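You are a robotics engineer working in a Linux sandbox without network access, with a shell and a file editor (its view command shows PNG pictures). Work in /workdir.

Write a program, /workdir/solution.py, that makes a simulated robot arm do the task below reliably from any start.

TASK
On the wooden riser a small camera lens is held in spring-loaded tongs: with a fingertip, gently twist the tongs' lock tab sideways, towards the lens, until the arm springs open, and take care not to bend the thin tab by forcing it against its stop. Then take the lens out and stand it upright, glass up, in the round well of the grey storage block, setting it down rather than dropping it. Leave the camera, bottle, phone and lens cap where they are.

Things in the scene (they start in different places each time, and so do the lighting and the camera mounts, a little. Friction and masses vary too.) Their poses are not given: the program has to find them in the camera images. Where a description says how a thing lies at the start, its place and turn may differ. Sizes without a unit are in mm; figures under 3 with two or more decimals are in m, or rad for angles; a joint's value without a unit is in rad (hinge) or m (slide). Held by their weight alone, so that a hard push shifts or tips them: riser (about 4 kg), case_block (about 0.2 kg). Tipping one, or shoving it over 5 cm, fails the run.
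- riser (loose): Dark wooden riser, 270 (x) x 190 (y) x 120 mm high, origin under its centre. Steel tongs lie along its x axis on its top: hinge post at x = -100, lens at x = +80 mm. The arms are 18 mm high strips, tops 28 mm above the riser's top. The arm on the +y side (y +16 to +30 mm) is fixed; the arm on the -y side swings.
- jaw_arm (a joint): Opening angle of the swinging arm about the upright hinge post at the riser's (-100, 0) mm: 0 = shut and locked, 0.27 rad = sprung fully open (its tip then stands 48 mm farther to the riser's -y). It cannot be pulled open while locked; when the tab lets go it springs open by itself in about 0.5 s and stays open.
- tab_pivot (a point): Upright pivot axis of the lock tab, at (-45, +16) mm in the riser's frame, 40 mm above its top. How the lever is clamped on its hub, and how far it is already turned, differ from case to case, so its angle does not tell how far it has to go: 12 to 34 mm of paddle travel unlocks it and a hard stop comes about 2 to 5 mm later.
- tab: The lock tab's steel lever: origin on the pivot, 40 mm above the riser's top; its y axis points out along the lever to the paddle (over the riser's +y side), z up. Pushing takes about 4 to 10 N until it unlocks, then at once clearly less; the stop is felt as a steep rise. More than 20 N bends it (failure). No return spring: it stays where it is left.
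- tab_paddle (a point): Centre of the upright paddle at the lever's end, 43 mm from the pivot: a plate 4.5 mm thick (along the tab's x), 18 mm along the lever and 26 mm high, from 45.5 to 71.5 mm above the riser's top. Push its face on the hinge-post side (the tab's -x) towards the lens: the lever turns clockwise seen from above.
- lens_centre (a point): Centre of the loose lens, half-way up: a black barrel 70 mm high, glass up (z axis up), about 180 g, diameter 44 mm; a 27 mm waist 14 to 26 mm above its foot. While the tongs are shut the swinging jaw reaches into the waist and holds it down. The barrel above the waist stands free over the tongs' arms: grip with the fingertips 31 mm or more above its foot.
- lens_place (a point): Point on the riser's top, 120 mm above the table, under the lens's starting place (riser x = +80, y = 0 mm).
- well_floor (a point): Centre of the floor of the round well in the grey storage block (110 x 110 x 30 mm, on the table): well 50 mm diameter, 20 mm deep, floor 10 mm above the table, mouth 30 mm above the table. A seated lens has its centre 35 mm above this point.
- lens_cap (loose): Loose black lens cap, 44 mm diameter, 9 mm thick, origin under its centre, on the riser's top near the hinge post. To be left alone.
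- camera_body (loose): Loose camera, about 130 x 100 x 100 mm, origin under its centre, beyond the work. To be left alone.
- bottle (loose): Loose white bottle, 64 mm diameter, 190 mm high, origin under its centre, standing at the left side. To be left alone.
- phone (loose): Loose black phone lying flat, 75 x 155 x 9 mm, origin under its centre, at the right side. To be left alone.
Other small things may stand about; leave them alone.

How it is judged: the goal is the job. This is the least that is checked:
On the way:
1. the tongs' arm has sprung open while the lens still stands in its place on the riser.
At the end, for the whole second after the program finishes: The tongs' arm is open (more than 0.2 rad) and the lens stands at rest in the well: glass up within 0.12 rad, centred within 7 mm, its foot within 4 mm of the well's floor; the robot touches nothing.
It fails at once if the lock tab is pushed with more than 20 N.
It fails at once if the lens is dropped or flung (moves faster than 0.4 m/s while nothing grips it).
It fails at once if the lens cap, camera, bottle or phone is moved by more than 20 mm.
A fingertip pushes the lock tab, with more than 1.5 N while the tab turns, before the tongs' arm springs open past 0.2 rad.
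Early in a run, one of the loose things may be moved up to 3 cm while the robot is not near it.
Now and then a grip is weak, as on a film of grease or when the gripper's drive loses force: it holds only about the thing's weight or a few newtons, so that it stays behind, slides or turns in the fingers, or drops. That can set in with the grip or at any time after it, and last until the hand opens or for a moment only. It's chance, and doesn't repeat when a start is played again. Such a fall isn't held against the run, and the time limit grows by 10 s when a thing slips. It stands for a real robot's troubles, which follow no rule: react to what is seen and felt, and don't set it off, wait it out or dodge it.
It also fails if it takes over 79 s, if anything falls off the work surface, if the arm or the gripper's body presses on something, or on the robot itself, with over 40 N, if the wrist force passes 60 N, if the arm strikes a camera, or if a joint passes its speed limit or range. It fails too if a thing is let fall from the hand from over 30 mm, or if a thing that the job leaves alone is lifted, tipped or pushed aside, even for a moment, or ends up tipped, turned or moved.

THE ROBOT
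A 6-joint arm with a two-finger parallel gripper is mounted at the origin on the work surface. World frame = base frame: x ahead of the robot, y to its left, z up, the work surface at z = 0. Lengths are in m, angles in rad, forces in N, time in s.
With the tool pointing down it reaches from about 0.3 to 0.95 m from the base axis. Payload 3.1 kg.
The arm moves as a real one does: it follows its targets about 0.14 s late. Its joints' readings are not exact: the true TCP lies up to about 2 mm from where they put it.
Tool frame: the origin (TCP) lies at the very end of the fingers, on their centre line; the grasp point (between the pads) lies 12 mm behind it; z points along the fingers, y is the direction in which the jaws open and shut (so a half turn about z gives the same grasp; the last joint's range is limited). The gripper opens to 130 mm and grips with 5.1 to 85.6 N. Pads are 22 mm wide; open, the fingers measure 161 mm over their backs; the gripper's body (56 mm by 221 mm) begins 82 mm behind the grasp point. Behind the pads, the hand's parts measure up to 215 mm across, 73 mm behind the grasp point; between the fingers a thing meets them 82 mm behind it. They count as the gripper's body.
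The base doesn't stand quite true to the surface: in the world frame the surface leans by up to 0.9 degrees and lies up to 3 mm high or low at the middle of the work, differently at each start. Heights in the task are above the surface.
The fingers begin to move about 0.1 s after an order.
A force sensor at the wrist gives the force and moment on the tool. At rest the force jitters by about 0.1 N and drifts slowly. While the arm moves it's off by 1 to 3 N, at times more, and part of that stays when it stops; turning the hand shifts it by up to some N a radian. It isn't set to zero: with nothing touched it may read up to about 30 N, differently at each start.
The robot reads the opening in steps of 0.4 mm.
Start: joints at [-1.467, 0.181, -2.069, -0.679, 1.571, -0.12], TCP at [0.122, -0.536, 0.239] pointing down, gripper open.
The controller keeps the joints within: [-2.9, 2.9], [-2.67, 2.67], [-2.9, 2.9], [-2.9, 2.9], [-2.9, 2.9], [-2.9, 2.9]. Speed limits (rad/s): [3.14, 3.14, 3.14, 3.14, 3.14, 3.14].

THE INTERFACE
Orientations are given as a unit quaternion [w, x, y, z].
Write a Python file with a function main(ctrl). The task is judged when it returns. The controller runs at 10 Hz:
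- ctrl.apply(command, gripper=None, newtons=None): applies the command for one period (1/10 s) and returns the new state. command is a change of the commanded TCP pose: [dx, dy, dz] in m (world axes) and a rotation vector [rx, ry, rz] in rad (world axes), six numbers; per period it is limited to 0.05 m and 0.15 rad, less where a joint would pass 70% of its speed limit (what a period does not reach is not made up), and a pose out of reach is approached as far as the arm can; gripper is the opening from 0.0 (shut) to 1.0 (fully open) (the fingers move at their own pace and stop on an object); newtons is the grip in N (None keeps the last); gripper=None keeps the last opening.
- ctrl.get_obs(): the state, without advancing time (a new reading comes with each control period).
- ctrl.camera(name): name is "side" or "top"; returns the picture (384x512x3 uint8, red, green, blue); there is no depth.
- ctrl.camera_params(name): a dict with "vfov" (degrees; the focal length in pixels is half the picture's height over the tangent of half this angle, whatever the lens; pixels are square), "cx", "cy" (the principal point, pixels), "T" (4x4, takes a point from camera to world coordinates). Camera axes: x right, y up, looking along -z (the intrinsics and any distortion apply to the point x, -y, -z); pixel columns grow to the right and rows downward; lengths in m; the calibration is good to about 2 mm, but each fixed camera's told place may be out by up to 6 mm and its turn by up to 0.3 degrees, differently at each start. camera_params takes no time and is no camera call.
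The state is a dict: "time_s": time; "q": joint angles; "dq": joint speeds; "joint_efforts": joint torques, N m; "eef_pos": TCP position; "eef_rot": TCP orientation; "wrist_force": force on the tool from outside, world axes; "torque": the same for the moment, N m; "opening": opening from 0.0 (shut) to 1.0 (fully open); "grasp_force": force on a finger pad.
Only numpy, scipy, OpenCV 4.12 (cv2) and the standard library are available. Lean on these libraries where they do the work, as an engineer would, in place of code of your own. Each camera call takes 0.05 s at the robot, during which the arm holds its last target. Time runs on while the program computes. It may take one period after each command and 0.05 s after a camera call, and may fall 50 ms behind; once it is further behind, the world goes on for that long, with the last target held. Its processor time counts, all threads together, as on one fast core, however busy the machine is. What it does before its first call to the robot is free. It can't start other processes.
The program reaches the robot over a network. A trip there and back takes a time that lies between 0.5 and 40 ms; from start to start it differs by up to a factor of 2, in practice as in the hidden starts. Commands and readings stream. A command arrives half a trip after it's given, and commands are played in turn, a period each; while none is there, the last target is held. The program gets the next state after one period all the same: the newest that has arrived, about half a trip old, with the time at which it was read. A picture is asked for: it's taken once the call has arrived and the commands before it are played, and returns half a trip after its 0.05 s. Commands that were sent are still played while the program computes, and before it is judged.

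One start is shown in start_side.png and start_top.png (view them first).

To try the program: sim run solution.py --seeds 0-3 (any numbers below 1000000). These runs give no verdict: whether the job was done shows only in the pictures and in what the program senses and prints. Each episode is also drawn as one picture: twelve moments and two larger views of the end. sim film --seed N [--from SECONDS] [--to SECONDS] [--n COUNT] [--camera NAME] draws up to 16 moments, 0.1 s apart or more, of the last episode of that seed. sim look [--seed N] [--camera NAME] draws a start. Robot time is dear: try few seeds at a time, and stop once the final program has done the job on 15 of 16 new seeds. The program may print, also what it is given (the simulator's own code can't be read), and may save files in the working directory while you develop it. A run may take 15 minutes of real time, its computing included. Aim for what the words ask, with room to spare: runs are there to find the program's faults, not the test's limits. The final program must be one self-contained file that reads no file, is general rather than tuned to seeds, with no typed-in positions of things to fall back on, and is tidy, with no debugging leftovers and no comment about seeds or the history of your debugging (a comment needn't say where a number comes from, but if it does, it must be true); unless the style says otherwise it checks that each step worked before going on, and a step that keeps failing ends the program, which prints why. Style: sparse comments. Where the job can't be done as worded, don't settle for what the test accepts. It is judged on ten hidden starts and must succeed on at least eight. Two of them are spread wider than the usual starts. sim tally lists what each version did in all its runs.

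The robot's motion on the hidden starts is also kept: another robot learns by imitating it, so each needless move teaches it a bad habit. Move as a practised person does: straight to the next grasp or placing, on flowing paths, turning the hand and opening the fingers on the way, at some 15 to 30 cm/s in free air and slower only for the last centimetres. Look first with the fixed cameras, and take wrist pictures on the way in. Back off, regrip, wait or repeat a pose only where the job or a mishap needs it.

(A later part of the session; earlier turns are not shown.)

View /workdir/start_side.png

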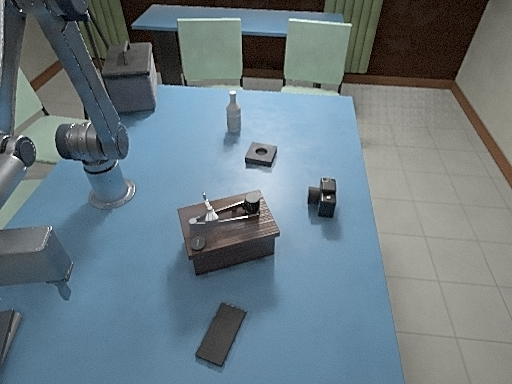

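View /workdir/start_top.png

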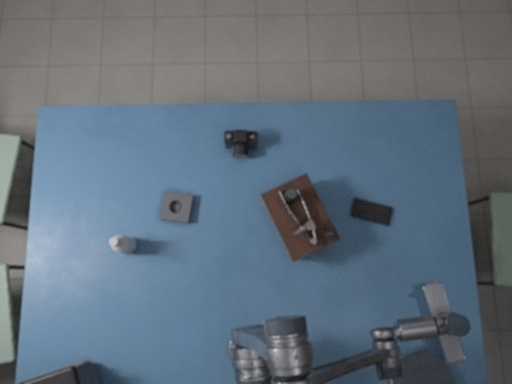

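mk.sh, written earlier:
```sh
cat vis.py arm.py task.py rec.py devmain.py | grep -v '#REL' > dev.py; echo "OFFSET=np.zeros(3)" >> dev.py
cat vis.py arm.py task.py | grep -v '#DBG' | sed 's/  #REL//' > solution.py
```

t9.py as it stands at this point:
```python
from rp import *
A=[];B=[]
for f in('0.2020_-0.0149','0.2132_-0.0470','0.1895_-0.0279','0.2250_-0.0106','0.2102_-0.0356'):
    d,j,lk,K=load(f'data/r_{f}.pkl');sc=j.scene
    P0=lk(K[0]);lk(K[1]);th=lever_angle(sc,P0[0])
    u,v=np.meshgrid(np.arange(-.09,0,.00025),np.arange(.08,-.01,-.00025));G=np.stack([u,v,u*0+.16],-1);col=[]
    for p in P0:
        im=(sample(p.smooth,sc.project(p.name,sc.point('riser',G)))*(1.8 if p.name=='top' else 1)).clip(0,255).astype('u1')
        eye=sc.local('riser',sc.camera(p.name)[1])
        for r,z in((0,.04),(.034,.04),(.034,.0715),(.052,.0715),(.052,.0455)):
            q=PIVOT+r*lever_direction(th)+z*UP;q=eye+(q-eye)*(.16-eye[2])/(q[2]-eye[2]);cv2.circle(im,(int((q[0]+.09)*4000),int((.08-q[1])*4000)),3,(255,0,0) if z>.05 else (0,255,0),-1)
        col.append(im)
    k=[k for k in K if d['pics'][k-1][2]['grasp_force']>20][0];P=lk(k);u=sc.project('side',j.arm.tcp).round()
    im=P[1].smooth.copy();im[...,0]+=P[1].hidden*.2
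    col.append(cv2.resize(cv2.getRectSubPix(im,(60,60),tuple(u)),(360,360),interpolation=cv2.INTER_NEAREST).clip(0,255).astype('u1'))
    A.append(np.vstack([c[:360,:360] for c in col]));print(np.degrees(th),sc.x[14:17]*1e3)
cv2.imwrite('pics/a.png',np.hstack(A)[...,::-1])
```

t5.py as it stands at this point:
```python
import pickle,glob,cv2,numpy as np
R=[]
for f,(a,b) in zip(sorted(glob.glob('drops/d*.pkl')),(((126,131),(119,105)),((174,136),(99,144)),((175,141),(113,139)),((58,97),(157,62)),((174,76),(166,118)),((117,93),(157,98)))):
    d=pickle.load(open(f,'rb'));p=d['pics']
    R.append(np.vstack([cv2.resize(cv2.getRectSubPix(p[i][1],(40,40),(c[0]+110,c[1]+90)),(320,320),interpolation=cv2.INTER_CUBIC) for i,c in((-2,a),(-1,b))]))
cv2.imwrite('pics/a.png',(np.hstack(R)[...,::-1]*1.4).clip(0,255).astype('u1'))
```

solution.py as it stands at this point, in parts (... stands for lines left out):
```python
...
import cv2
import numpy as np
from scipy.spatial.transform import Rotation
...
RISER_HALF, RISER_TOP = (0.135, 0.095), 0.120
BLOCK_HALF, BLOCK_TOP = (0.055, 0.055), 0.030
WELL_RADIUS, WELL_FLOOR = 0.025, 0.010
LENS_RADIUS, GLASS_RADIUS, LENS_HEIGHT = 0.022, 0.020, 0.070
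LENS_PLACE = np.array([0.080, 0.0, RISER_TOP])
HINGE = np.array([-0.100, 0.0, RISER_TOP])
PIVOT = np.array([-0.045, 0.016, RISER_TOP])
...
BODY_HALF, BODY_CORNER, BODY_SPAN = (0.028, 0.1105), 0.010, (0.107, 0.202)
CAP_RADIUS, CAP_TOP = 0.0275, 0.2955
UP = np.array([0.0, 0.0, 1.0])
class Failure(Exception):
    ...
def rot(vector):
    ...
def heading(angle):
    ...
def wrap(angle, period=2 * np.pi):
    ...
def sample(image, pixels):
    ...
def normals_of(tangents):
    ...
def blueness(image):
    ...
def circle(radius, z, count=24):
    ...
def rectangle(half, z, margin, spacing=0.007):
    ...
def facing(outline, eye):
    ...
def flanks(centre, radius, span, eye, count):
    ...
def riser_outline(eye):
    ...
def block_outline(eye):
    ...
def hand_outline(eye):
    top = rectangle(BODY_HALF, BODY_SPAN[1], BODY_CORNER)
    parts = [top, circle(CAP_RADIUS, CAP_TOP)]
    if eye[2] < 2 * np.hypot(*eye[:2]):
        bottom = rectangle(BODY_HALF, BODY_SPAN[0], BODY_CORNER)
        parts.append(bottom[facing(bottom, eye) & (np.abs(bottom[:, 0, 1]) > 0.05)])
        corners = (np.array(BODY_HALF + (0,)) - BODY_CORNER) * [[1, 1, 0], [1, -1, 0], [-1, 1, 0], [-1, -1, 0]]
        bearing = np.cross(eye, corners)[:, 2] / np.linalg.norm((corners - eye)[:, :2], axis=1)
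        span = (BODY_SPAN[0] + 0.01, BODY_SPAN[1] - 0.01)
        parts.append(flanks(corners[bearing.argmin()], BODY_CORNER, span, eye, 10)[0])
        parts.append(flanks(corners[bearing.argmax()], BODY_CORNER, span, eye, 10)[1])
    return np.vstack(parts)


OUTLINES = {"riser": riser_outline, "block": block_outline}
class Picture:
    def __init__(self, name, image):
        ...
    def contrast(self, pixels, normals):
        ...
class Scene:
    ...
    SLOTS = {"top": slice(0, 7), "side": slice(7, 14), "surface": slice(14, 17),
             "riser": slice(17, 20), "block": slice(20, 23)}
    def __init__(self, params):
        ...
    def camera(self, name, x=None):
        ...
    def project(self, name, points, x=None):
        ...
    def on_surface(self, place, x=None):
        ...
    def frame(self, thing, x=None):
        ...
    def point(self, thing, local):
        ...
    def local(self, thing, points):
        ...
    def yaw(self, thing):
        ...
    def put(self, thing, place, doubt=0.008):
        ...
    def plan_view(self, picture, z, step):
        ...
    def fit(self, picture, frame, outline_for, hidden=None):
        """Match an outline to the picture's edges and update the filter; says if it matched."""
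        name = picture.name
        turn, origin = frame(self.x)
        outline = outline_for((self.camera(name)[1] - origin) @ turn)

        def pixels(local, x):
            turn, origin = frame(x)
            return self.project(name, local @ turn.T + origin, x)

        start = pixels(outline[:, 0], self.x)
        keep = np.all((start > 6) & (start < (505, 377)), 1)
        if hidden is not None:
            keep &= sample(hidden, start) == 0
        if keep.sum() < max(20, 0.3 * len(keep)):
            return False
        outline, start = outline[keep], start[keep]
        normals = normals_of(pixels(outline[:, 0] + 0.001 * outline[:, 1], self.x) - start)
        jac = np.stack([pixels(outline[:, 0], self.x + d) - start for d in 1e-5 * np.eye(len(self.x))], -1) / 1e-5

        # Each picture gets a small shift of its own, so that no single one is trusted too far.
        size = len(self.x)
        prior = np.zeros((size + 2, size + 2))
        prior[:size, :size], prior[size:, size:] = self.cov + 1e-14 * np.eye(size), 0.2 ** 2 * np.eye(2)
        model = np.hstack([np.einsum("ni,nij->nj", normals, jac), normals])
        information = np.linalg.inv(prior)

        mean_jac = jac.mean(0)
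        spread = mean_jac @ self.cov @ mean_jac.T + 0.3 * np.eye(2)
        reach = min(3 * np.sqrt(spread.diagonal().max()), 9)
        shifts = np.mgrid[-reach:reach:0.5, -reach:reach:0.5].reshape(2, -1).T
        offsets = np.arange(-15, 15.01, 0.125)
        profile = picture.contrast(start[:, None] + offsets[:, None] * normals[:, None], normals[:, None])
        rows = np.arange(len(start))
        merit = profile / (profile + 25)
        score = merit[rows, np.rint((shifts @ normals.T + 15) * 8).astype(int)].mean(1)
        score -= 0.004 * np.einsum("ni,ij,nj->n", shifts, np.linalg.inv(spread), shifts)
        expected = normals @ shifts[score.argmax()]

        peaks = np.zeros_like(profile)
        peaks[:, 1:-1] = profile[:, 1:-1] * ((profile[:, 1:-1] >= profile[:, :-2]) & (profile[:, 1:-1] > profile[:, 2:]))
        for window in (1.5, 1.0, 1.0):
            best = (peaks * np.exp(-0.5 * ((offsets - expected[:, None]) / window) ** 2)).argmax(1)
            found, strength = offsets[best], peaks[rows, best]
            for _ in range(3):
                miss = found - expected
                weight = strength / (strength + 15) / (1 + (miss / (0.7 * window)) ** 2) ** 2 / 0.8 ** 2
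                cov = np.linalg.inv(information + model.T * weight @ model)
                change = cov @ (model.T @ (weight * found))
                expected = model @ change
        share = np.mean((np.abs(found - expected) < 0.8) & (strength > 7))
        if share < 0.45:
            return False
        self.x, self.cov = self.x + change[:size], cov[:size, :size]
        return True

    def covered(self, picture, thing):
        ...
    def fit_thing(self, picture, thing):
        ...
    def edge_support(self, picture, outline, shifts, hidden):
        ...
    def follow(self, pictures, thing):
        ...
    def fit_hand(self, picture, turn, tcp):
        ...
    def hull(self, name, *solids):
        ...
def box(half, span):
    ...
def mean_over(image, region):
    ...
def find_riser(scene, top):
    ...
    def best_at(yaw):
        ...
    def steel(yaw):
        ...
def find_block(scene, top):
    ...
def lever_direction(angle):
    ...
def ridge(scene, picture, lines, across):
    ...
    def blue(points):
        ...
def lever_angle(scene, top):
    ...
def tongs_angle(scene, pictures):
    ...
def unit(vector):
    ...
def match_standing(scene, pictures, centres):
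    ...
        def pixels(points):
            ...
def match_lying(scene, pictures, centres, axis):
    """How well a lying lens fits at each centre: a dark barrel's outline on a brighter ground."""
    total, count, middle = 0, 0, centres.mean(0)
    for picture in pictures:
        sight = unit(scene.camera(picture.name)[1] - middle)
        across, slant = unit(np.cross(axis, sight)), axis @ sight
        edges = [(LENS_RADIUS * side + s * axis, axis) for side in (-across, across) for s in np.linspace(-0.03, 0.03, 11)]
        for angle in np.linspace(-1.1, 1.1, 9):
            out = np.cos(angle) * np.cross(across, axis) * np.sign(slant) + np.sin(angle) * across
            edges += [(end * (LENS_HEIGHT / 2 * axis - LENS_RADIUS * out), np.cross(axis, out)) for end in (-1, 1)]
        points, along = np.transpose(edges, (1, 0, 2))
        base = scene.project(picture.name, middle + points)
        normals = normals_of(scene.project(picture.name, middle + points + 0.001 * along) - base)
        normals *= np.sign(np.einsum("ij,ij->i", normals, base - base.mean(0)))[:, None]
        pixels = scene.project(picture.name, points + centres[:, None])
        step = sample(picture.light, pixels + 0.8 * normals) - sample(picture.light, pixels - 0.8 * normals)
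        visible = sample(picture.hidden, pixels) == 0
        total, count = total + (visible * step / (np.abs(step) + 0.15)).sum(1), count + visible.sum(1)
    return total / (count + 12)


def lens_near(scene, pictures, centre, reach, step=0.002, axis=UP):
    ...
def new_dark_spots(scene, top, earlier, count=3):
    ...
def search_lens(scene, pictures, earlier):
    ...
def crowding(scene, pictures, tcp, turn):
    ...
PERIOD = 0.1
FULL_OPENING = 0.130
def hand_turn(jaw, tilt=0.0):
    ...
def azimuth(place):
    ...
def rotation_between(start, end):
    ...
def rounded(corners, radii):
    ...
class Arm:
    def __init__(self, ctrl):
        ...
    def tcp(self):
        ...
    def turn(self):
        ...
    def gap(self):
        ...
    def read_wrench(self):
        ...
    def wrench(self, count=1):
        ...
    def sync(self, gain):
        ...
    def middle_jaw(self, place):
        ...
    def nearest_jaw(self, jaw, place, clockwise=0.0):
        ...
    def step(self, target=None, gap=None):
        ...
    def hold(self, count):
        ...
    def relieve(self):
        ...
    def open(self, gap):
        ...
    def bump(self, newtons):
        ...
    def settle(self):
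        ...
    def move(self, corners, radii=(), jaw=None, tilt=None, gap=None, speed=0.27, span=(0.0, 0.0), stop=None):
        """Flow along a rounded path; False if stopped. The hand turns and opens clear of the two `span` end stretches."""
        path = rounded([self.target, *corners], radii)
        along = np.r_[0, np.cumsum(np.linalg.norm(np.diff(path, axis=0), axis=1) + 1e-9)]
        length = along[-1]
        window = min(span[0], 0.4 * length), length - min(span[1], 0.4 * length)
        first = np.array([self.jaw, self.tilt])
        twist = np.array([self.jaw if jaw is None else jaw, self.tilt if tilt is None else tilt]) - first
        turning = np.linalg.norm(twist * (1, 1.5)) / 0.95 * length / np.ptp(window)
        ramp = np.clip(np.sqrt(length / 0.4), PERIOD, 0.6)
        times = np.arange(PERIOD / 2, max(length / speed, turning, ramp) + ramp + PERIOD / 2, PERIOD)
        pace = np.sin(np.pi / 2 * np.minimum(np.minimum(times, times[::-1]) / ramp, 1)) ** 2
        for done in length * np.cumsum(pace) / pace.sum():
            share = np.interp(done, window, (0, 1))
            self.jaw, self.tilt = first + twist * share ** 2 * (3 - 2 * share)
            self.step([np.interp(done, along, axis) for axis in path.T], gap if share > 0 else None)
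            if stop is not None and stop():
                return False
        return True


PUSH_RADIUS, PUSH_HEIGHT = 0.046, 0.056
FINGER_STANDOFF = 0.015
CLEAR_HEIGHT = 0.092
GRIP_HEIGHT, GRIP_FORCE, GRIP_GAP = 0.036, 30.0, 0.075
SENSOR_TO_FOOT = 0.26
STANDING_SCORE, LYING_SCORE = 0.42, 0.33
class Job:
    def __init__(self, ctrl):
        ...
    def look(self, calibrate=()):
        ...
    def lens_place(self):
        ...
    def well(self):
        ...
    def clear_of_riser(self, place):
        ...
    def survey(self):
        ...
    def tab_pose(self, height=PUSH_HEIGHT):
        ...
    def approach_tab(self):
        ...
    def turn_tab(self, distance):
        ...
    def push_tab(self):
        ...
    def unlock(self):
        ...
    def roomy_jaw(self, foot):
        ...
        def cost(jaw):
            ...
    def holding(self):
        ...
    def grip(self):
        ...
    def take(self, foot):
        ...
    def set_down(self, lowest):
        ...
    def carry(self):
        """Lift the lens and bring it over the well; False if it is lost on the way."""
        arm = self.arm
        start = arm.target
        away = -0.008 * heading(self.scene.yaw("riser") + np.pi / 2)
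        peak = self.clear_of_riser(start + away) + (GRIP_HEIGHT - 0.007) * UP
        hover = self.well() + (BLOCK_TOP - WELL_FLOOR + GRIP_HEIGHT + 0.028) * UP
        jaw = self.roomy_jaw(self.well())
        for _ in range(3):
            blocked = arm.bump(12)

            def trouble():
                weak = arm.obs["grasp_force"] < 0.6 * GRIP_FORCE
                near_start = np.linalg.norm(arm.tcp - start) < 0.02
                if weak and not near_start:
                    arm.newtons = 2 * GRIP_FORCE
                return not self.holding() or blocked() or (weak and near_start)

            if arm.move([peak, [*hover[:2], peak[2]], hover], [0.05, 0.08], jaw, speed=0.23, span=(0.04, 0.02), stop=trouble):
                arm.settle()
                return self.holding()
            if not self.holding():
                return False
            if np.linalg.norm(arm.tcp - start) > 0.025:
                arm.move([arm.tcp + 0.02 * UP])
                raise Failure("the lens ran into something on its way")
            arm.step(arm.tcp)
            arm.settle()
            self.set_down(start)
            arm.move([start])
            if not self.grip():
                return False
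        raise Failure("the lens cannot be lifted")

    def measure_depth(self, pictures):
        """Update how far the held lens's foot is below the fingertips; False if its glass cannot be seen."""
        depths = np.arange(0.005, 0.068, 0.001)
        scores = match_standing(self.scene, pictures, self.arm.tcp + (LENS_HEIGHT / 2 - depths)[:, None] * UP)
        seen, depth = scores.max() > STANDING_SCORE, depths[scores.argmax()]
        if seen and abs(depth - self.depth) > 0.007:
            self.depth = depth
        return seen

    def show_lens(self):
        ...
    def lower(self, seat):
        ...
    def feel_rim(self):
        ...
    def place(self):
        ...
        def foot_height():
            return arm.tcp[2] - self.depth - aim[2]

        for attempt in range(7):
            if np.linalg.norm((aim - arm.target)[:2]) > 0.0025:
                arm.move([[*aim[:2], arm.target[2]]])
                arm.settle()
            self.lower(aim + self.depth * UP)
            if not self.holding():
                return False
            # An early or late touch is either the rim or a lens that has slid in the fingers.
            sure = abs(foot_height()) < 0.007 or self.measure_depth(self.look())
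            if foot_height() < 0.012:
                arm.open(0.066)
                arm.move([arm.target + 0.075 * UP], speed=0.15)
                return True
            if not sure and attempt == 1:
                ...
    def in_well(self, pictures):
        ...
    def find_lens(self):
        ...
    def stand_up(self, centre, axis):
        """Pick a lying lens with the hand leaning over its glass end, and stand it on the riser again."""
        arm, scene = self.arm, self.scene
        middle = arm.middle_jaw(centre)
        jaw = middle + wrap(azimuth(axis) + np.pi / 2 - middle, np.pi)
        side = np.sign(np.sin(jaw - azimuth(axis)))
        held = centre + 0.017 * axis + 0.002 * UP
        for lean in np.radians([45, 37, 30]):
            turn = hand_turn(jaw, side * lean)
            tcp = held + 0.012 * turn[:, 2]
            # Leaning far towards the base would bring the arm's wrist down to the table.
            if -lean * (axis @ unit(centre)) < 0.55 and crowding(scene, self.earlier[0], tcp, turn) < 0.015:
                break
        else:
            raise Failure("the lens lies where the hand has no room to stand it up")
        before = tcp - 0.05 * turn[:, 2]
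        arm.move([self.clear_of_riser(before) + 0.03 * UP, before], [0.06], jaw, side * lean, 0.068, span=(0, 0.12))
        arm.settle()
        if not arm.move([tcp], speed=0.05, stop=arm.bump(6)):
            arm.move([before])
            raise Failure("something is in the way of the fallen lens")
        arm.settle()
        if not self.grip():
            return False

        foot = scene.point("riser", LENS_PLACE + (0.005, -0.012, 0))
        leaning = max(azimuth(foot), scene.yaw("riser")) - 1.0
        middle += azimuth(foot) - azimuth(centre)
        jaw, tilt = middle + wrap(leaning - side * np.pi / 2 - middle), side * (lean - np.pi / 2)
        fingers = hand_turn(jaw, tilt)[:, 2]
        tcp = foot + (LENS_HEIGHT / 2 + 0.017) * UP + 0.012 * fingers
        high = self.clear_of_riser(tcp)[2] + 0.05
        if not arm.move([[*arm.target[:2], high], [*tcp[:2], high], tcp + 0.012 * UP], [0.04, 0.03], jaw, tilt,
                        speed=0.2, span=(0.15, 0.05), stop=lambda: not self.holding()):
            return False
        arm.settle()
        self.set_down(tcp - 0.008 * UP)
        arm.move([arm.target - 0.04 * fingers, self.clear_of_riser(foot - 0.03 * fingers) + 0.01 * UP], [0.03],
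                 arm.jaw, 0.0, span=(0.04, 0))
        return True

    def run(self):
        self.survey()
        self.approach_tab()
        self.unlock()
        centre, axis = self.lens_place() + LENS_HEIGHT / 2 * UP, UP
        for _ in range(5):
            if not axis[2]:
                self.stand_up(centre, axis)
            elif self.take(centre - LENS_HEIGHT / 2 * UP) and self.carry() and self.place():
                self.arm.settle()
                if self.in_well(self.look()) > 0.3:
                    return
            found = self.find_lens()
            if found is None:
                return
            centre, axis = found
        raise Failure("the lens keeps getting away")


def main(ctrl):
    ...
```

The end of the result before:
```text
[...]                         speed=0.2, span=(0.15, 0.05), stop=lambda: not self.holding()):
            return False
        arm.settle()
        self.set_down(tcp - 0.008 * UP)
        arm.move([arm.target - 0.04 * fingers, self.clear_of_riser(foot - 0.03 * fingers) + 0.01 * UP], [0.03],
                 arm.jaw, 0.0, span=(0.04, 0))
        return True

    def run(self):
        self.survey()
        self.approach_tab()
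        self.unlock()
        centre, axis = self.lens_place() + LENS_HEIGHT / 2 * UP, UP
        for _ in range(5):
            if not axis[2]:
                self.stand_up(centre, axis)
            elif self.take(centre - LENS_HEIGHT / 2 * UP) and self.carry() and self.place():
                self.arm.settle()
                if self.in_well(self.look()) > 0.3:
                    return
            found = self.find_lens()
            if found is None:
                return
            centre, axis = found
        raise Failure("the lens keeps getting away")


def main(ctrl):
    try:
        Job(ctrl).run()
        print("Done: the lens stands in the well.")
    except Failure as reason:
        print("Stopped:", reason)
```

```bash
cd /workdir; python3 - <<'E'
s=open('task.py').read()
s=s.replace("""            arm.step(arm.tcp)
            arm.settle()
""","""            print("The grip is poor: setting the lens down and gripping again.")
            arm.step(arm.tcp)
            arm.settle()
""")
s=s.replace("""            self.depth = depth
""","""            print("The lens has slid in the fingers.")
            self.depth = depth
""")
s=s.replace("""            if not sure and attempt == 1:""","""            print("The lens touched down too high: trying again.")
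            if not sure and attempt == 1:""")
s=s.replace("""            found = self.find_lens()""","""            print("Looking for the lens.")
            found = self.find_lens()""")
s=s.replace("""            if arm.move([peak, [*hover[:2], peak[2]], hover], [0.05, 0.08], jaw, speed=0.23, span=(0.04, 0.02), stop=trouble):""","""            if arm.move(route, [0.05, 0.08], jaw, speed=0.23, span=(0.04, 0.02), stop=trouble):""")
s=s.replace("""        jaw = self.roomy_jaw(self.well())
        for _""","""        route, jaw = [peak, [*hover[:2], peak[2]], hover], self.roomy_jaw(self.well())
        for _""")
s=s.replace("""                 arm.jaw, 0.0, span=(0.04, 0))
        return True
""","""                 arm.jaw, 0.0, span=(0.04, 0))
""").replace("""        if not self.grip():
            return False

        foot""","""        if not self.grip():
            return

        foot""").replace("""stop=lambda: not self.holding()):
            return False""","""stop=lambda: not self.holding()):
            return""")
open('task.py','w').write(s)
s=open('vis.py').read()
s=s.replace("""        peaks = np.zeros_like(profile)
        peaks[:, 1:-1] = profile[:, 1:-1] * ((profile[:, 1:-1] >= profile[:, :-2]) & (profile[:, 1:-1] > profile[:, 2:]))
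""","""        peaks = profile * (profile >= cv2.dilate(profile, np.ones((1, 3))))
""")
s=s.replace("""        edges = [(LENS_RADIUS * side + s * axis, axis) for side in (-across, across) for s in np.linspace(-0.03, 0.03, 11)]""","""        edges = [(LENS_RADIUS * side + s * axis, axis)
                 for side in (-across, across) for s in np.linspace(-0.03, 0.03, 11)]""")
s=s.replace("    if eye[2] < 2 * np.hypot(*eye[:2]):\n","    # The body's sides mirror the table, so they only help in a slanting view.\n    if eye[2] < 2 * np.hypot(*eye[:2]):\n")
open('vis.py','w').write(s)
s=open('arm.py').read()
s=s.replace('''"""Flow along a rounded path; False if stopped. The hand turns and opens clear of the two `span` end stretches."""''','''"""Flow along a rounded path, turning the hand except on the end stretches `span`; False if stopped."""''')
open('arm.py','w').write(s)
E
cat > weakmain.py <<'E'
_carry=Job.carry;_apply=Rec.apply
def carry(self):
    if not hasattr(self,'w'): self.w=1;self.ctrl.k=0
    return _carry(self)
def apply(s,cmd,gripper=None,newtons=None):
    if hasattr(s,'k'):
        s.k+=1
        if MODE==0 and 2<=s.k<=7: newtons=6
        if MODE==1 and s.k<=6:
            o=_apply(s,cmd,.38 if s.k<6 else 0.,newtons);return dict(o,opening=.325,grasp_force=30)
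    return _apply(s,cmd,gripper,newtons)
Job.carry=carry;Rec.apply=apply
E
sh mk.sh; for m in 0 1; do (cat dev.py weakmain.py; echo MODE=$m) > weak.py; sim run weak.py --seeds 2$((3+m)) | grep -v -e drawn -e '1 run' -e ':0.0'; done; awk 'length>120' solution.py
python3 - <<'E'
import pickle,numpy as np,cv2
im=np.full((600,1400,3),255,'u1')
for k,f in enumerate(('0.2132_-0.0470','0.2533_-0.0458')):
    d=pickle.load(open(f'data/r_{f}.pkl','rb'));L=[o for c,g,o in d['log']];t=np.array([o['time_s'] for o in L]);p=np.array([o['eef_pos'] for o in L])
    v=np.linalg.norm(np.diff(p,axis=0),axis=1)/np.diff(t)
    for y,c in((v*800,(0,0,255)),(p[1:,2]*800,(255,0,0)),(np.array([o['q'][5] for o in L[1:]])*40+130,(0,150,0))):cv2.polylines(im,[np.int32(np.c_[t[1:]*62,290+300*k-y])],False,c,1,cv2.LINE_AA)
for s in range(23):cv2.line(im,(s*62,295),(s*62,305),(0,0,0))
cv2.imwrite('pics/a.png',im)
E
```

View /workdir/pics/a.png

```text
seed 23: ran (22.92 s, 0.38 s of it while the program computed)
  peaks (forces smoothed over 0.04 s; joint_speed as a share of its limit): {'wrist_N': 8.85, 'joint_speed': 0.22}
  printed:
      riser [0. 0. 0.] 0.91 lever 6
      open [  0.27   6.18 133.75] 10.6167
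      block True [ 12.   -21.     0.45   0.15 184.  ]
      grip 13.1667 0.0422 30
      trouble 13.3667 [-0.36  1.75  0.13] 0.042930510814542105 5.978052914142609 False
    The grip is poor: setting the lens down and gripping again.
      grip 14.8667 0.0422 30
      depth 0.005 0.0
      block [ 0.    0.    0.52  0.52 80.  ] [-0.08 -0.17 -0.09]
      touch 19.8333 [ 0.02  0.96 -0.63] [-1.6   0.5   5.26  0.12  0.32  0.  ]
      in well 0.76 [ 0.  2. 35.]
    Done: the lens stands in the well.
    /workdir/data/r_0.2149_-0.0077.pkl
seed 24: ran (24.09 s, 0.12 s of it while the program computed)
  peaks (forces smoothed over 0.04 s; joint_speed as a share of its limit): {'wrist_N': 8.26, 'joint_speed': 0.28}
  printed:
      riser [0. 0. 0.] 0.85 lever 15
      open [  0.26   5.51 103.27] 9.1083
      block True [ -9.   -30.     0.38   0.17  93.  ]
      grip 11.5083 0.0422 30
      trouble 12.2083 [-3.24 -1.76 54.71] 0.03742659917165209 0.0 False
    Looking for the lens.
      in well 0.12 [-4.  2. 35.]
      at place 0.71 [ 0.  2. 35.]
      grip 14.4667 0.0422 30
      depth 0.031 0.55
      block [ 0.   0.   0.5  0.5 95. ] [-0.1   0.04  0.17]
      touch 21.025 [ 0.06 -0.06  0.1 ] [-2.55 -0.99  5.48 -0.14  0.49 -0.  ]
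      in well 0.55 [ 2.  0. 35.]
    Done: the lens stands in the well.
    /workdir/data/r_0.2072_-0.0265.pkl
```

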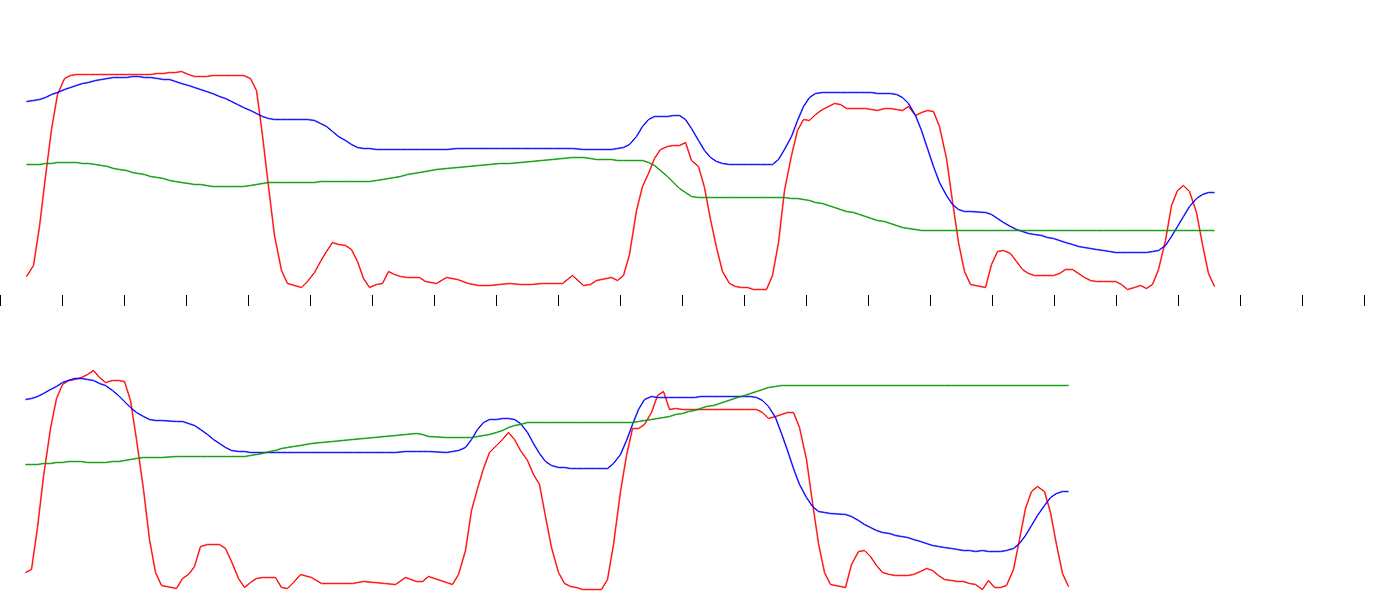

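```bash
cd /workdir; grep -n -i -E "dbg|seed|OFFSET\b|notes" solution.py; sim run solution.py --seeds 1000-1007
```

```text
seed 1000: ran (19.34 s, 0.26 s of it while the program computed)
  peaks (forces smoothed over 0.04 s; joint_speed as a share of its limit): {'wrist_N': 11.3, 'joint_speed': 0.29}
  printed:
    Done: the lens stands in the well.
seed 1001: ran (22.67 s, 0.24 s of it while the program computed)
  peaks (forces smoothed over 0.04 s; joint_speed as a share of its limit): {'wrist_N': 9.5, 'joint_speed': 0.25}
  printed:
    Done: the lens stands in the well.
seed 1002: ran (21.87 s, 0.11 s of it while the program computed)
  peaks (forces smoothed over 0.04 s; joint_speed as a share of its limit): {'wrist_N': 10.56, 'joint_speed': 0.29}
  printed:
    Done: the lens stands in the well.
seed 1003: ran (19.52 s, 0.17 s of it while the program computed)
  peaks (forces smoothed over 0.04 s; joint_speed as a share of its limit): {'wrist_N': 11.32, 'joint_speed': 0.26}
  printed:
    Done: the lens stands in the well.
seed 1004: ran (22.75 s, 0.28 s of it while the program computed)
  peaks (forces smoothed over 0.04 s; joint_speed as a share of its limit): {'wrist_N': 7.57, 'joint_speed': 0.46}
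  printed:
    Done: the lens stands in the well.
seed 1005: ran (19.47 s, 0.14 s of it while the program computed)
  peaks (forces smoothed over 0.04 s; joint_speed as a share of its limit): {'wrist_N': 5.9, 'joint_speed': 0.25}
  printed:
    Done: the lens stands in the well.
seed 1006: ran (21.67 s, 0.2 s of it while the program computed)
  peaks (forces smoothed over 0.04 s; joint_speed as a share of its limit): {'wrist_N': 13.47, 'joint_speed': 0.46}
  printed:
    Done: the lens stands in the well.
seed 1007: ran (23.67 s, 0.35 s of it while the program computed)
  peaks (forces smoothed over 0.04 s; joint_speed as a share of its limit): {'wrist_N': 6.64, 'joint_speed': 0.37}
  printed:
    The grip is poor: setting the lens down and gripping again.
    Done: the lens stands in the well.
seed 1000 drawn, picture: /workdir/pics/film_64_1000.png
seed 1001 drawn, picture: /workdir/pics/film_64_1001.png
seed 1002 drawn, picture: /workdir/pics/film_64_1002.png
seed 1003 drawn, picture: /workdir/pics/film_64_1003.png
seed 1004 drawn, picture: /workdir/pics/film_64_1004.png
seed 1005 drawn, picture: /workdir/pics/film_64_1005.png
seed 1006 drawn, picture: /workdir/pics/film_64_1006.png
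seed 1007 drawn, picture: /workdir/pics/film_64_1007.png
8 run
```

```bash
cd /workdir; sim run solution.py --seeds 1008-1015; sim tally | tail -3; python3 - <<'E'
import glob,cv2,numpy as np
fs=[glob.glob(f'pics/film_*_{s}.png')[0] for s in range(1000,1016)]
L=[cv2.resize(cv2.imread(f)[675+50:675+370,600+190:600+470],None,fx=1.6,fy=1.4,interpolation=cv2.INTER_CUBIC) for f in fs]
cv2.imwrite('pics/a.png',np.vstack([np.hstack(L[i:i+4]) for i in range(0,16,4)]))
E
```

View /workdir/pics/a.png

```text
seed 1008: ran (20.47 s, 0.09 s of it while the program computed)
  peaks (forces smoothed over 0.04 s; joint_speed as a share of its limit): {'wrist_N': 16.72, 'joint_speed': 0.35}
  printed:
    Done: the lens stands in the well.
seed 1009: ran (22.72 s, 0.17 s of it while the program computed)
  peaks (forces smoothed over 0.04 s; joint_speed as a share of its limit): {'wrist_N': 10.39, 'joint_speed': 0.22}
  printed:
    Done: the lens stands in the well.
seed 1010: ran (20.56 s, 0.09 s of it while the program computed)
  peaks (forces smoothed over 0.04 s; joint_speed as a share of its limit): {'wrist_N': 9.47, 'joint_speed': 0.24}
  printed:
    Done: the lens stands in the well.
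seed 1011: ran (21.77 s, 0.09 s of it while the program computed)
  peaks (forces smoothed over 0.04 s; joint_speed as a share of its limit): {'wrist_N': 11.33, 'joint_speed': 0.24}
  printed:
    The grip is poor: setting the lens down and gripping again.
    Done: the lens stands in the well.
seed 1012: ran (23.64 s, 0.11 s of it while the program computed)
  peaks (forces smoothed over 0.04 s; joint_speed as a share of its limit): {'wrist_N': 12.35, 'joint_speed': 0.34}
  printed:
    Done: the lens stands in the well.
seed 1013: ran (21.4 s, 0.16 s of it while the program computed)
  peaks (forces smoothed over 0.04 s; joint_speed as a share of its limit): {'wrist_N': 10.15, 'joint_speed': 0.24}
  printed:
    Done: the lens stands in the well.
seed 1014: ran (20.88 s, 0.1 s of it while the program computed)
  peaks (forces smoothed over 0.04 s; joint_speed as a share of its limit): {'wrist_N': 6.9, 'joint_speed': 0.25}
  printed:
    Done: the lens stands in the well.
seed 1015: ran (19.72 s, 0.12 s of it while the program computed)
  peaks (forces smoothed over 0.04 s; joint_speed as a share of its limit): {'wrist_N': 6.18, 'joint_speed': 0.47}
  printed:
    Done: the lens stands in the well.
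seed 1008 drawn, picture: /workdir/pics/film_72_1008.png
seed 1009 drawn, picture: /workdir/pics/film_72_1009.png
seed 1010 drawn, picture: /workdir/pics/film_72_1010.png
seed 1011 drawn, picture: /workdir/pics/film_72_1011.png
seed 1012 drawn, picture: /workdir/pics/film_72_1012.png
seed 1013 drawn, picture: /workdir/pics/film_72_1013.png
seed 1014 drawn, picture: /workdir/pics/film_72_1014.png
seed 1015 drawn, picture: /workdir/pics/film_72_1015.png
8 run
version 14, weak.py: 1 runs, on seeds 23; peak wrist force 9 N, highest fall 0 mm, largest shift of a thing to be left alone 0 mm
version 15, weak.py: 1 runs, on seeds 24; peak wrist force 8 N, highest fall 0 mm, largest shift of a thing to be left alone 0 mm
version 16, solution.py as it stands: 16 runs, on seeds 1000-1015; peak wrist force 17 N, highest fall 0 mm, largest shift of a thing to be left alone 1 mm
```

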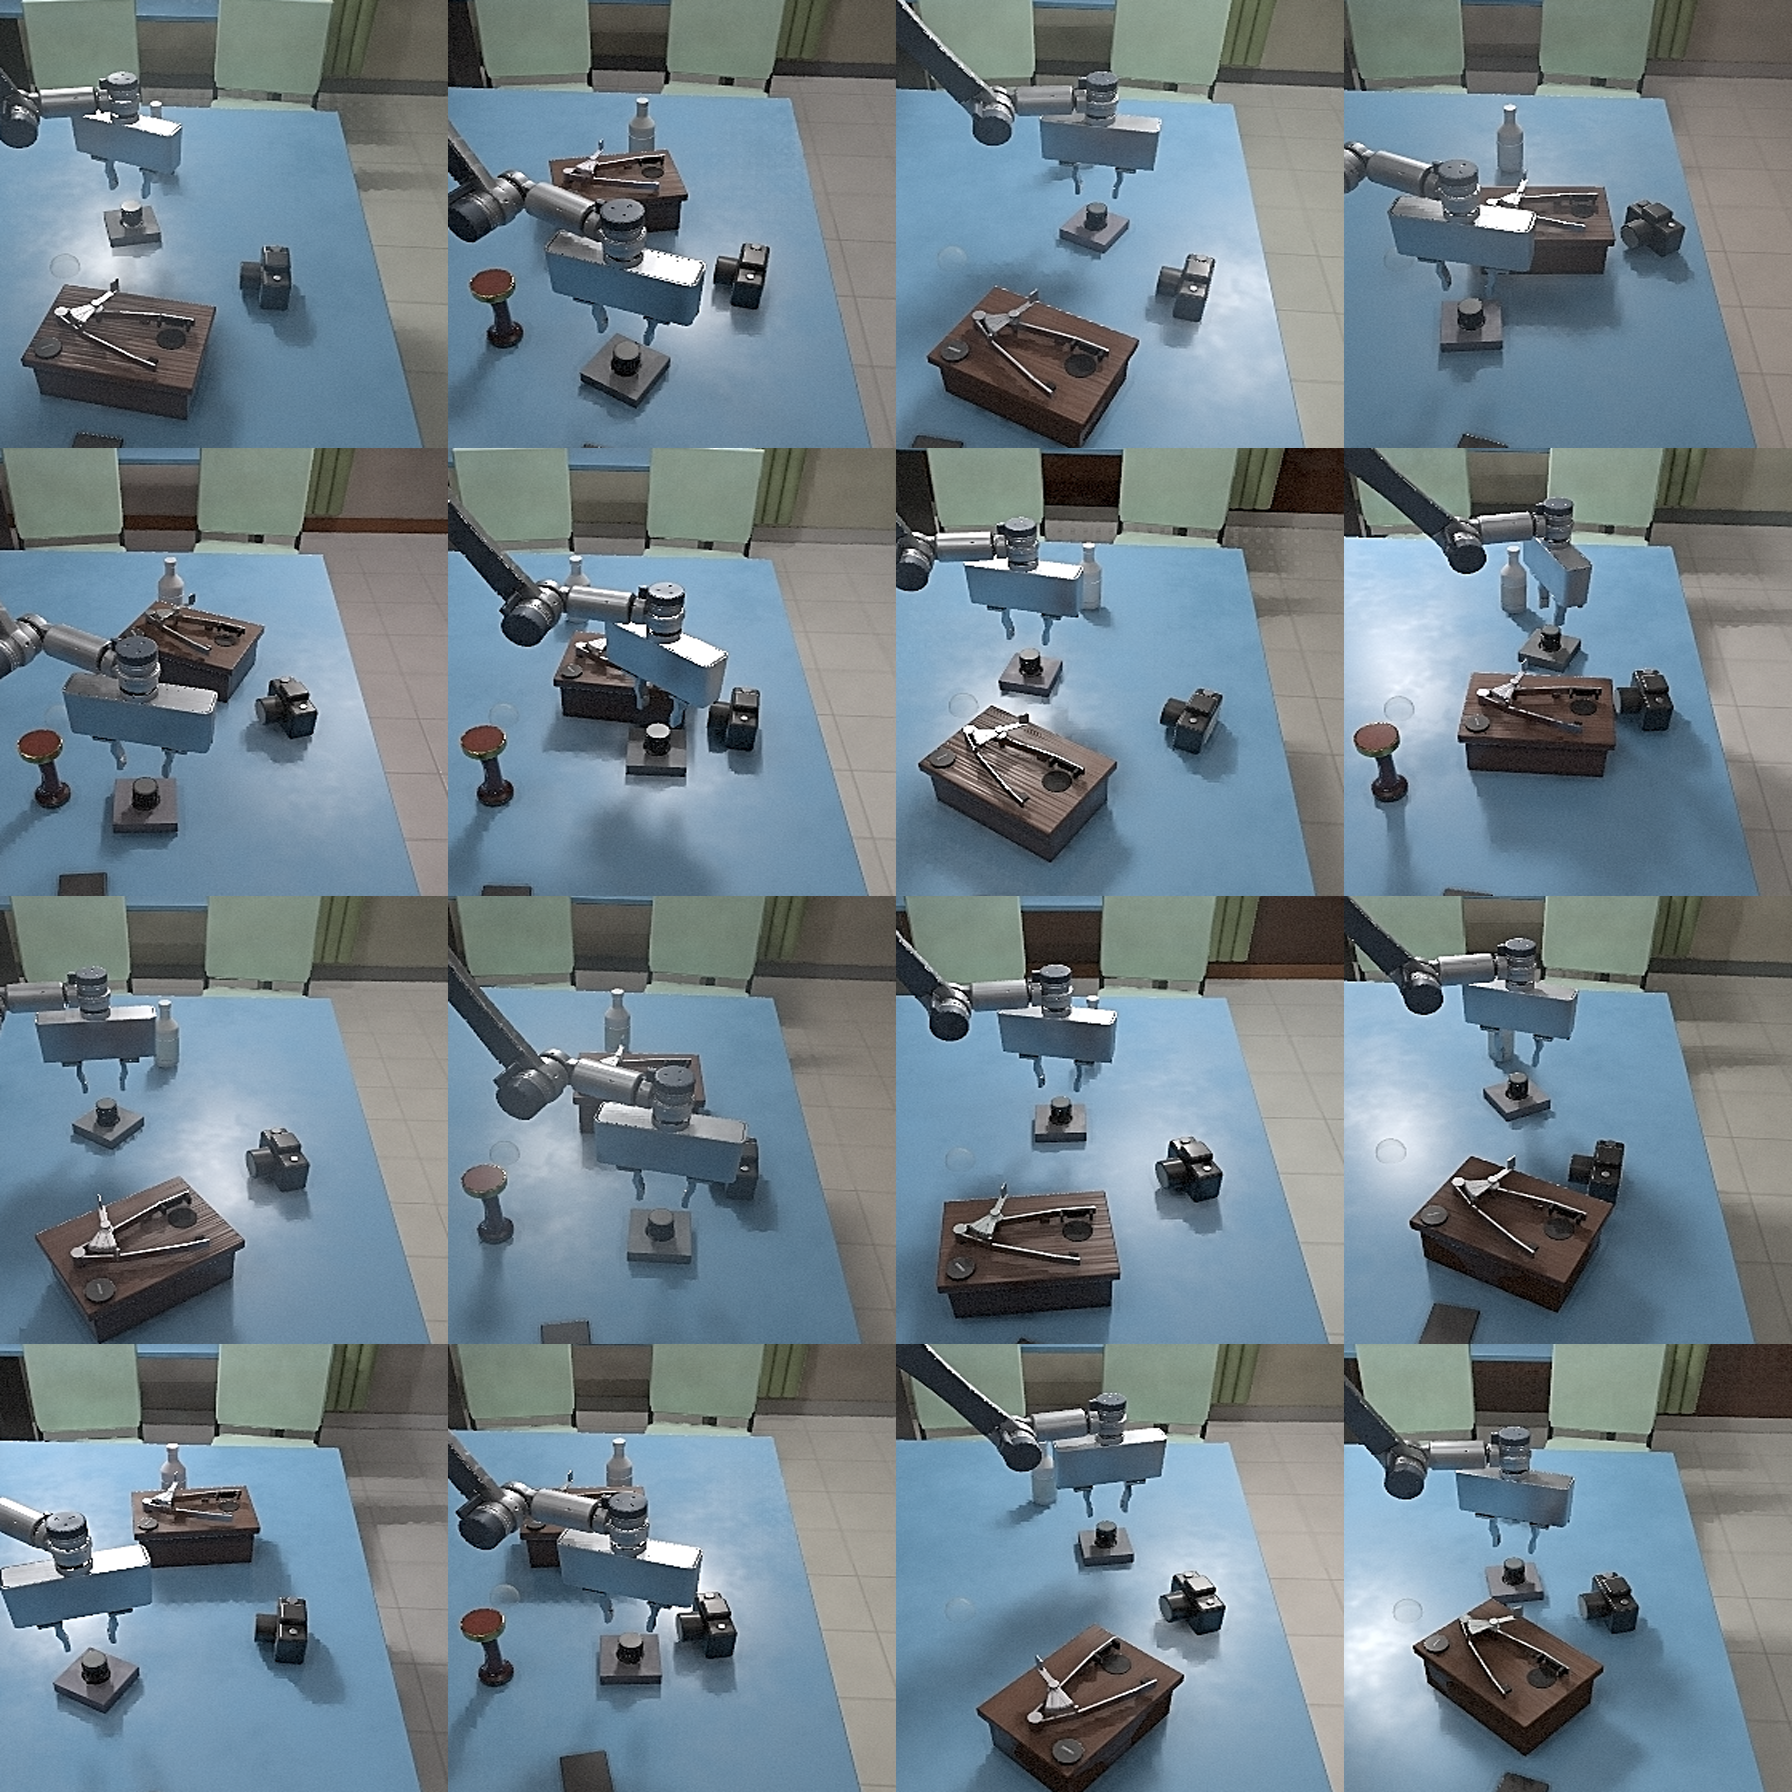

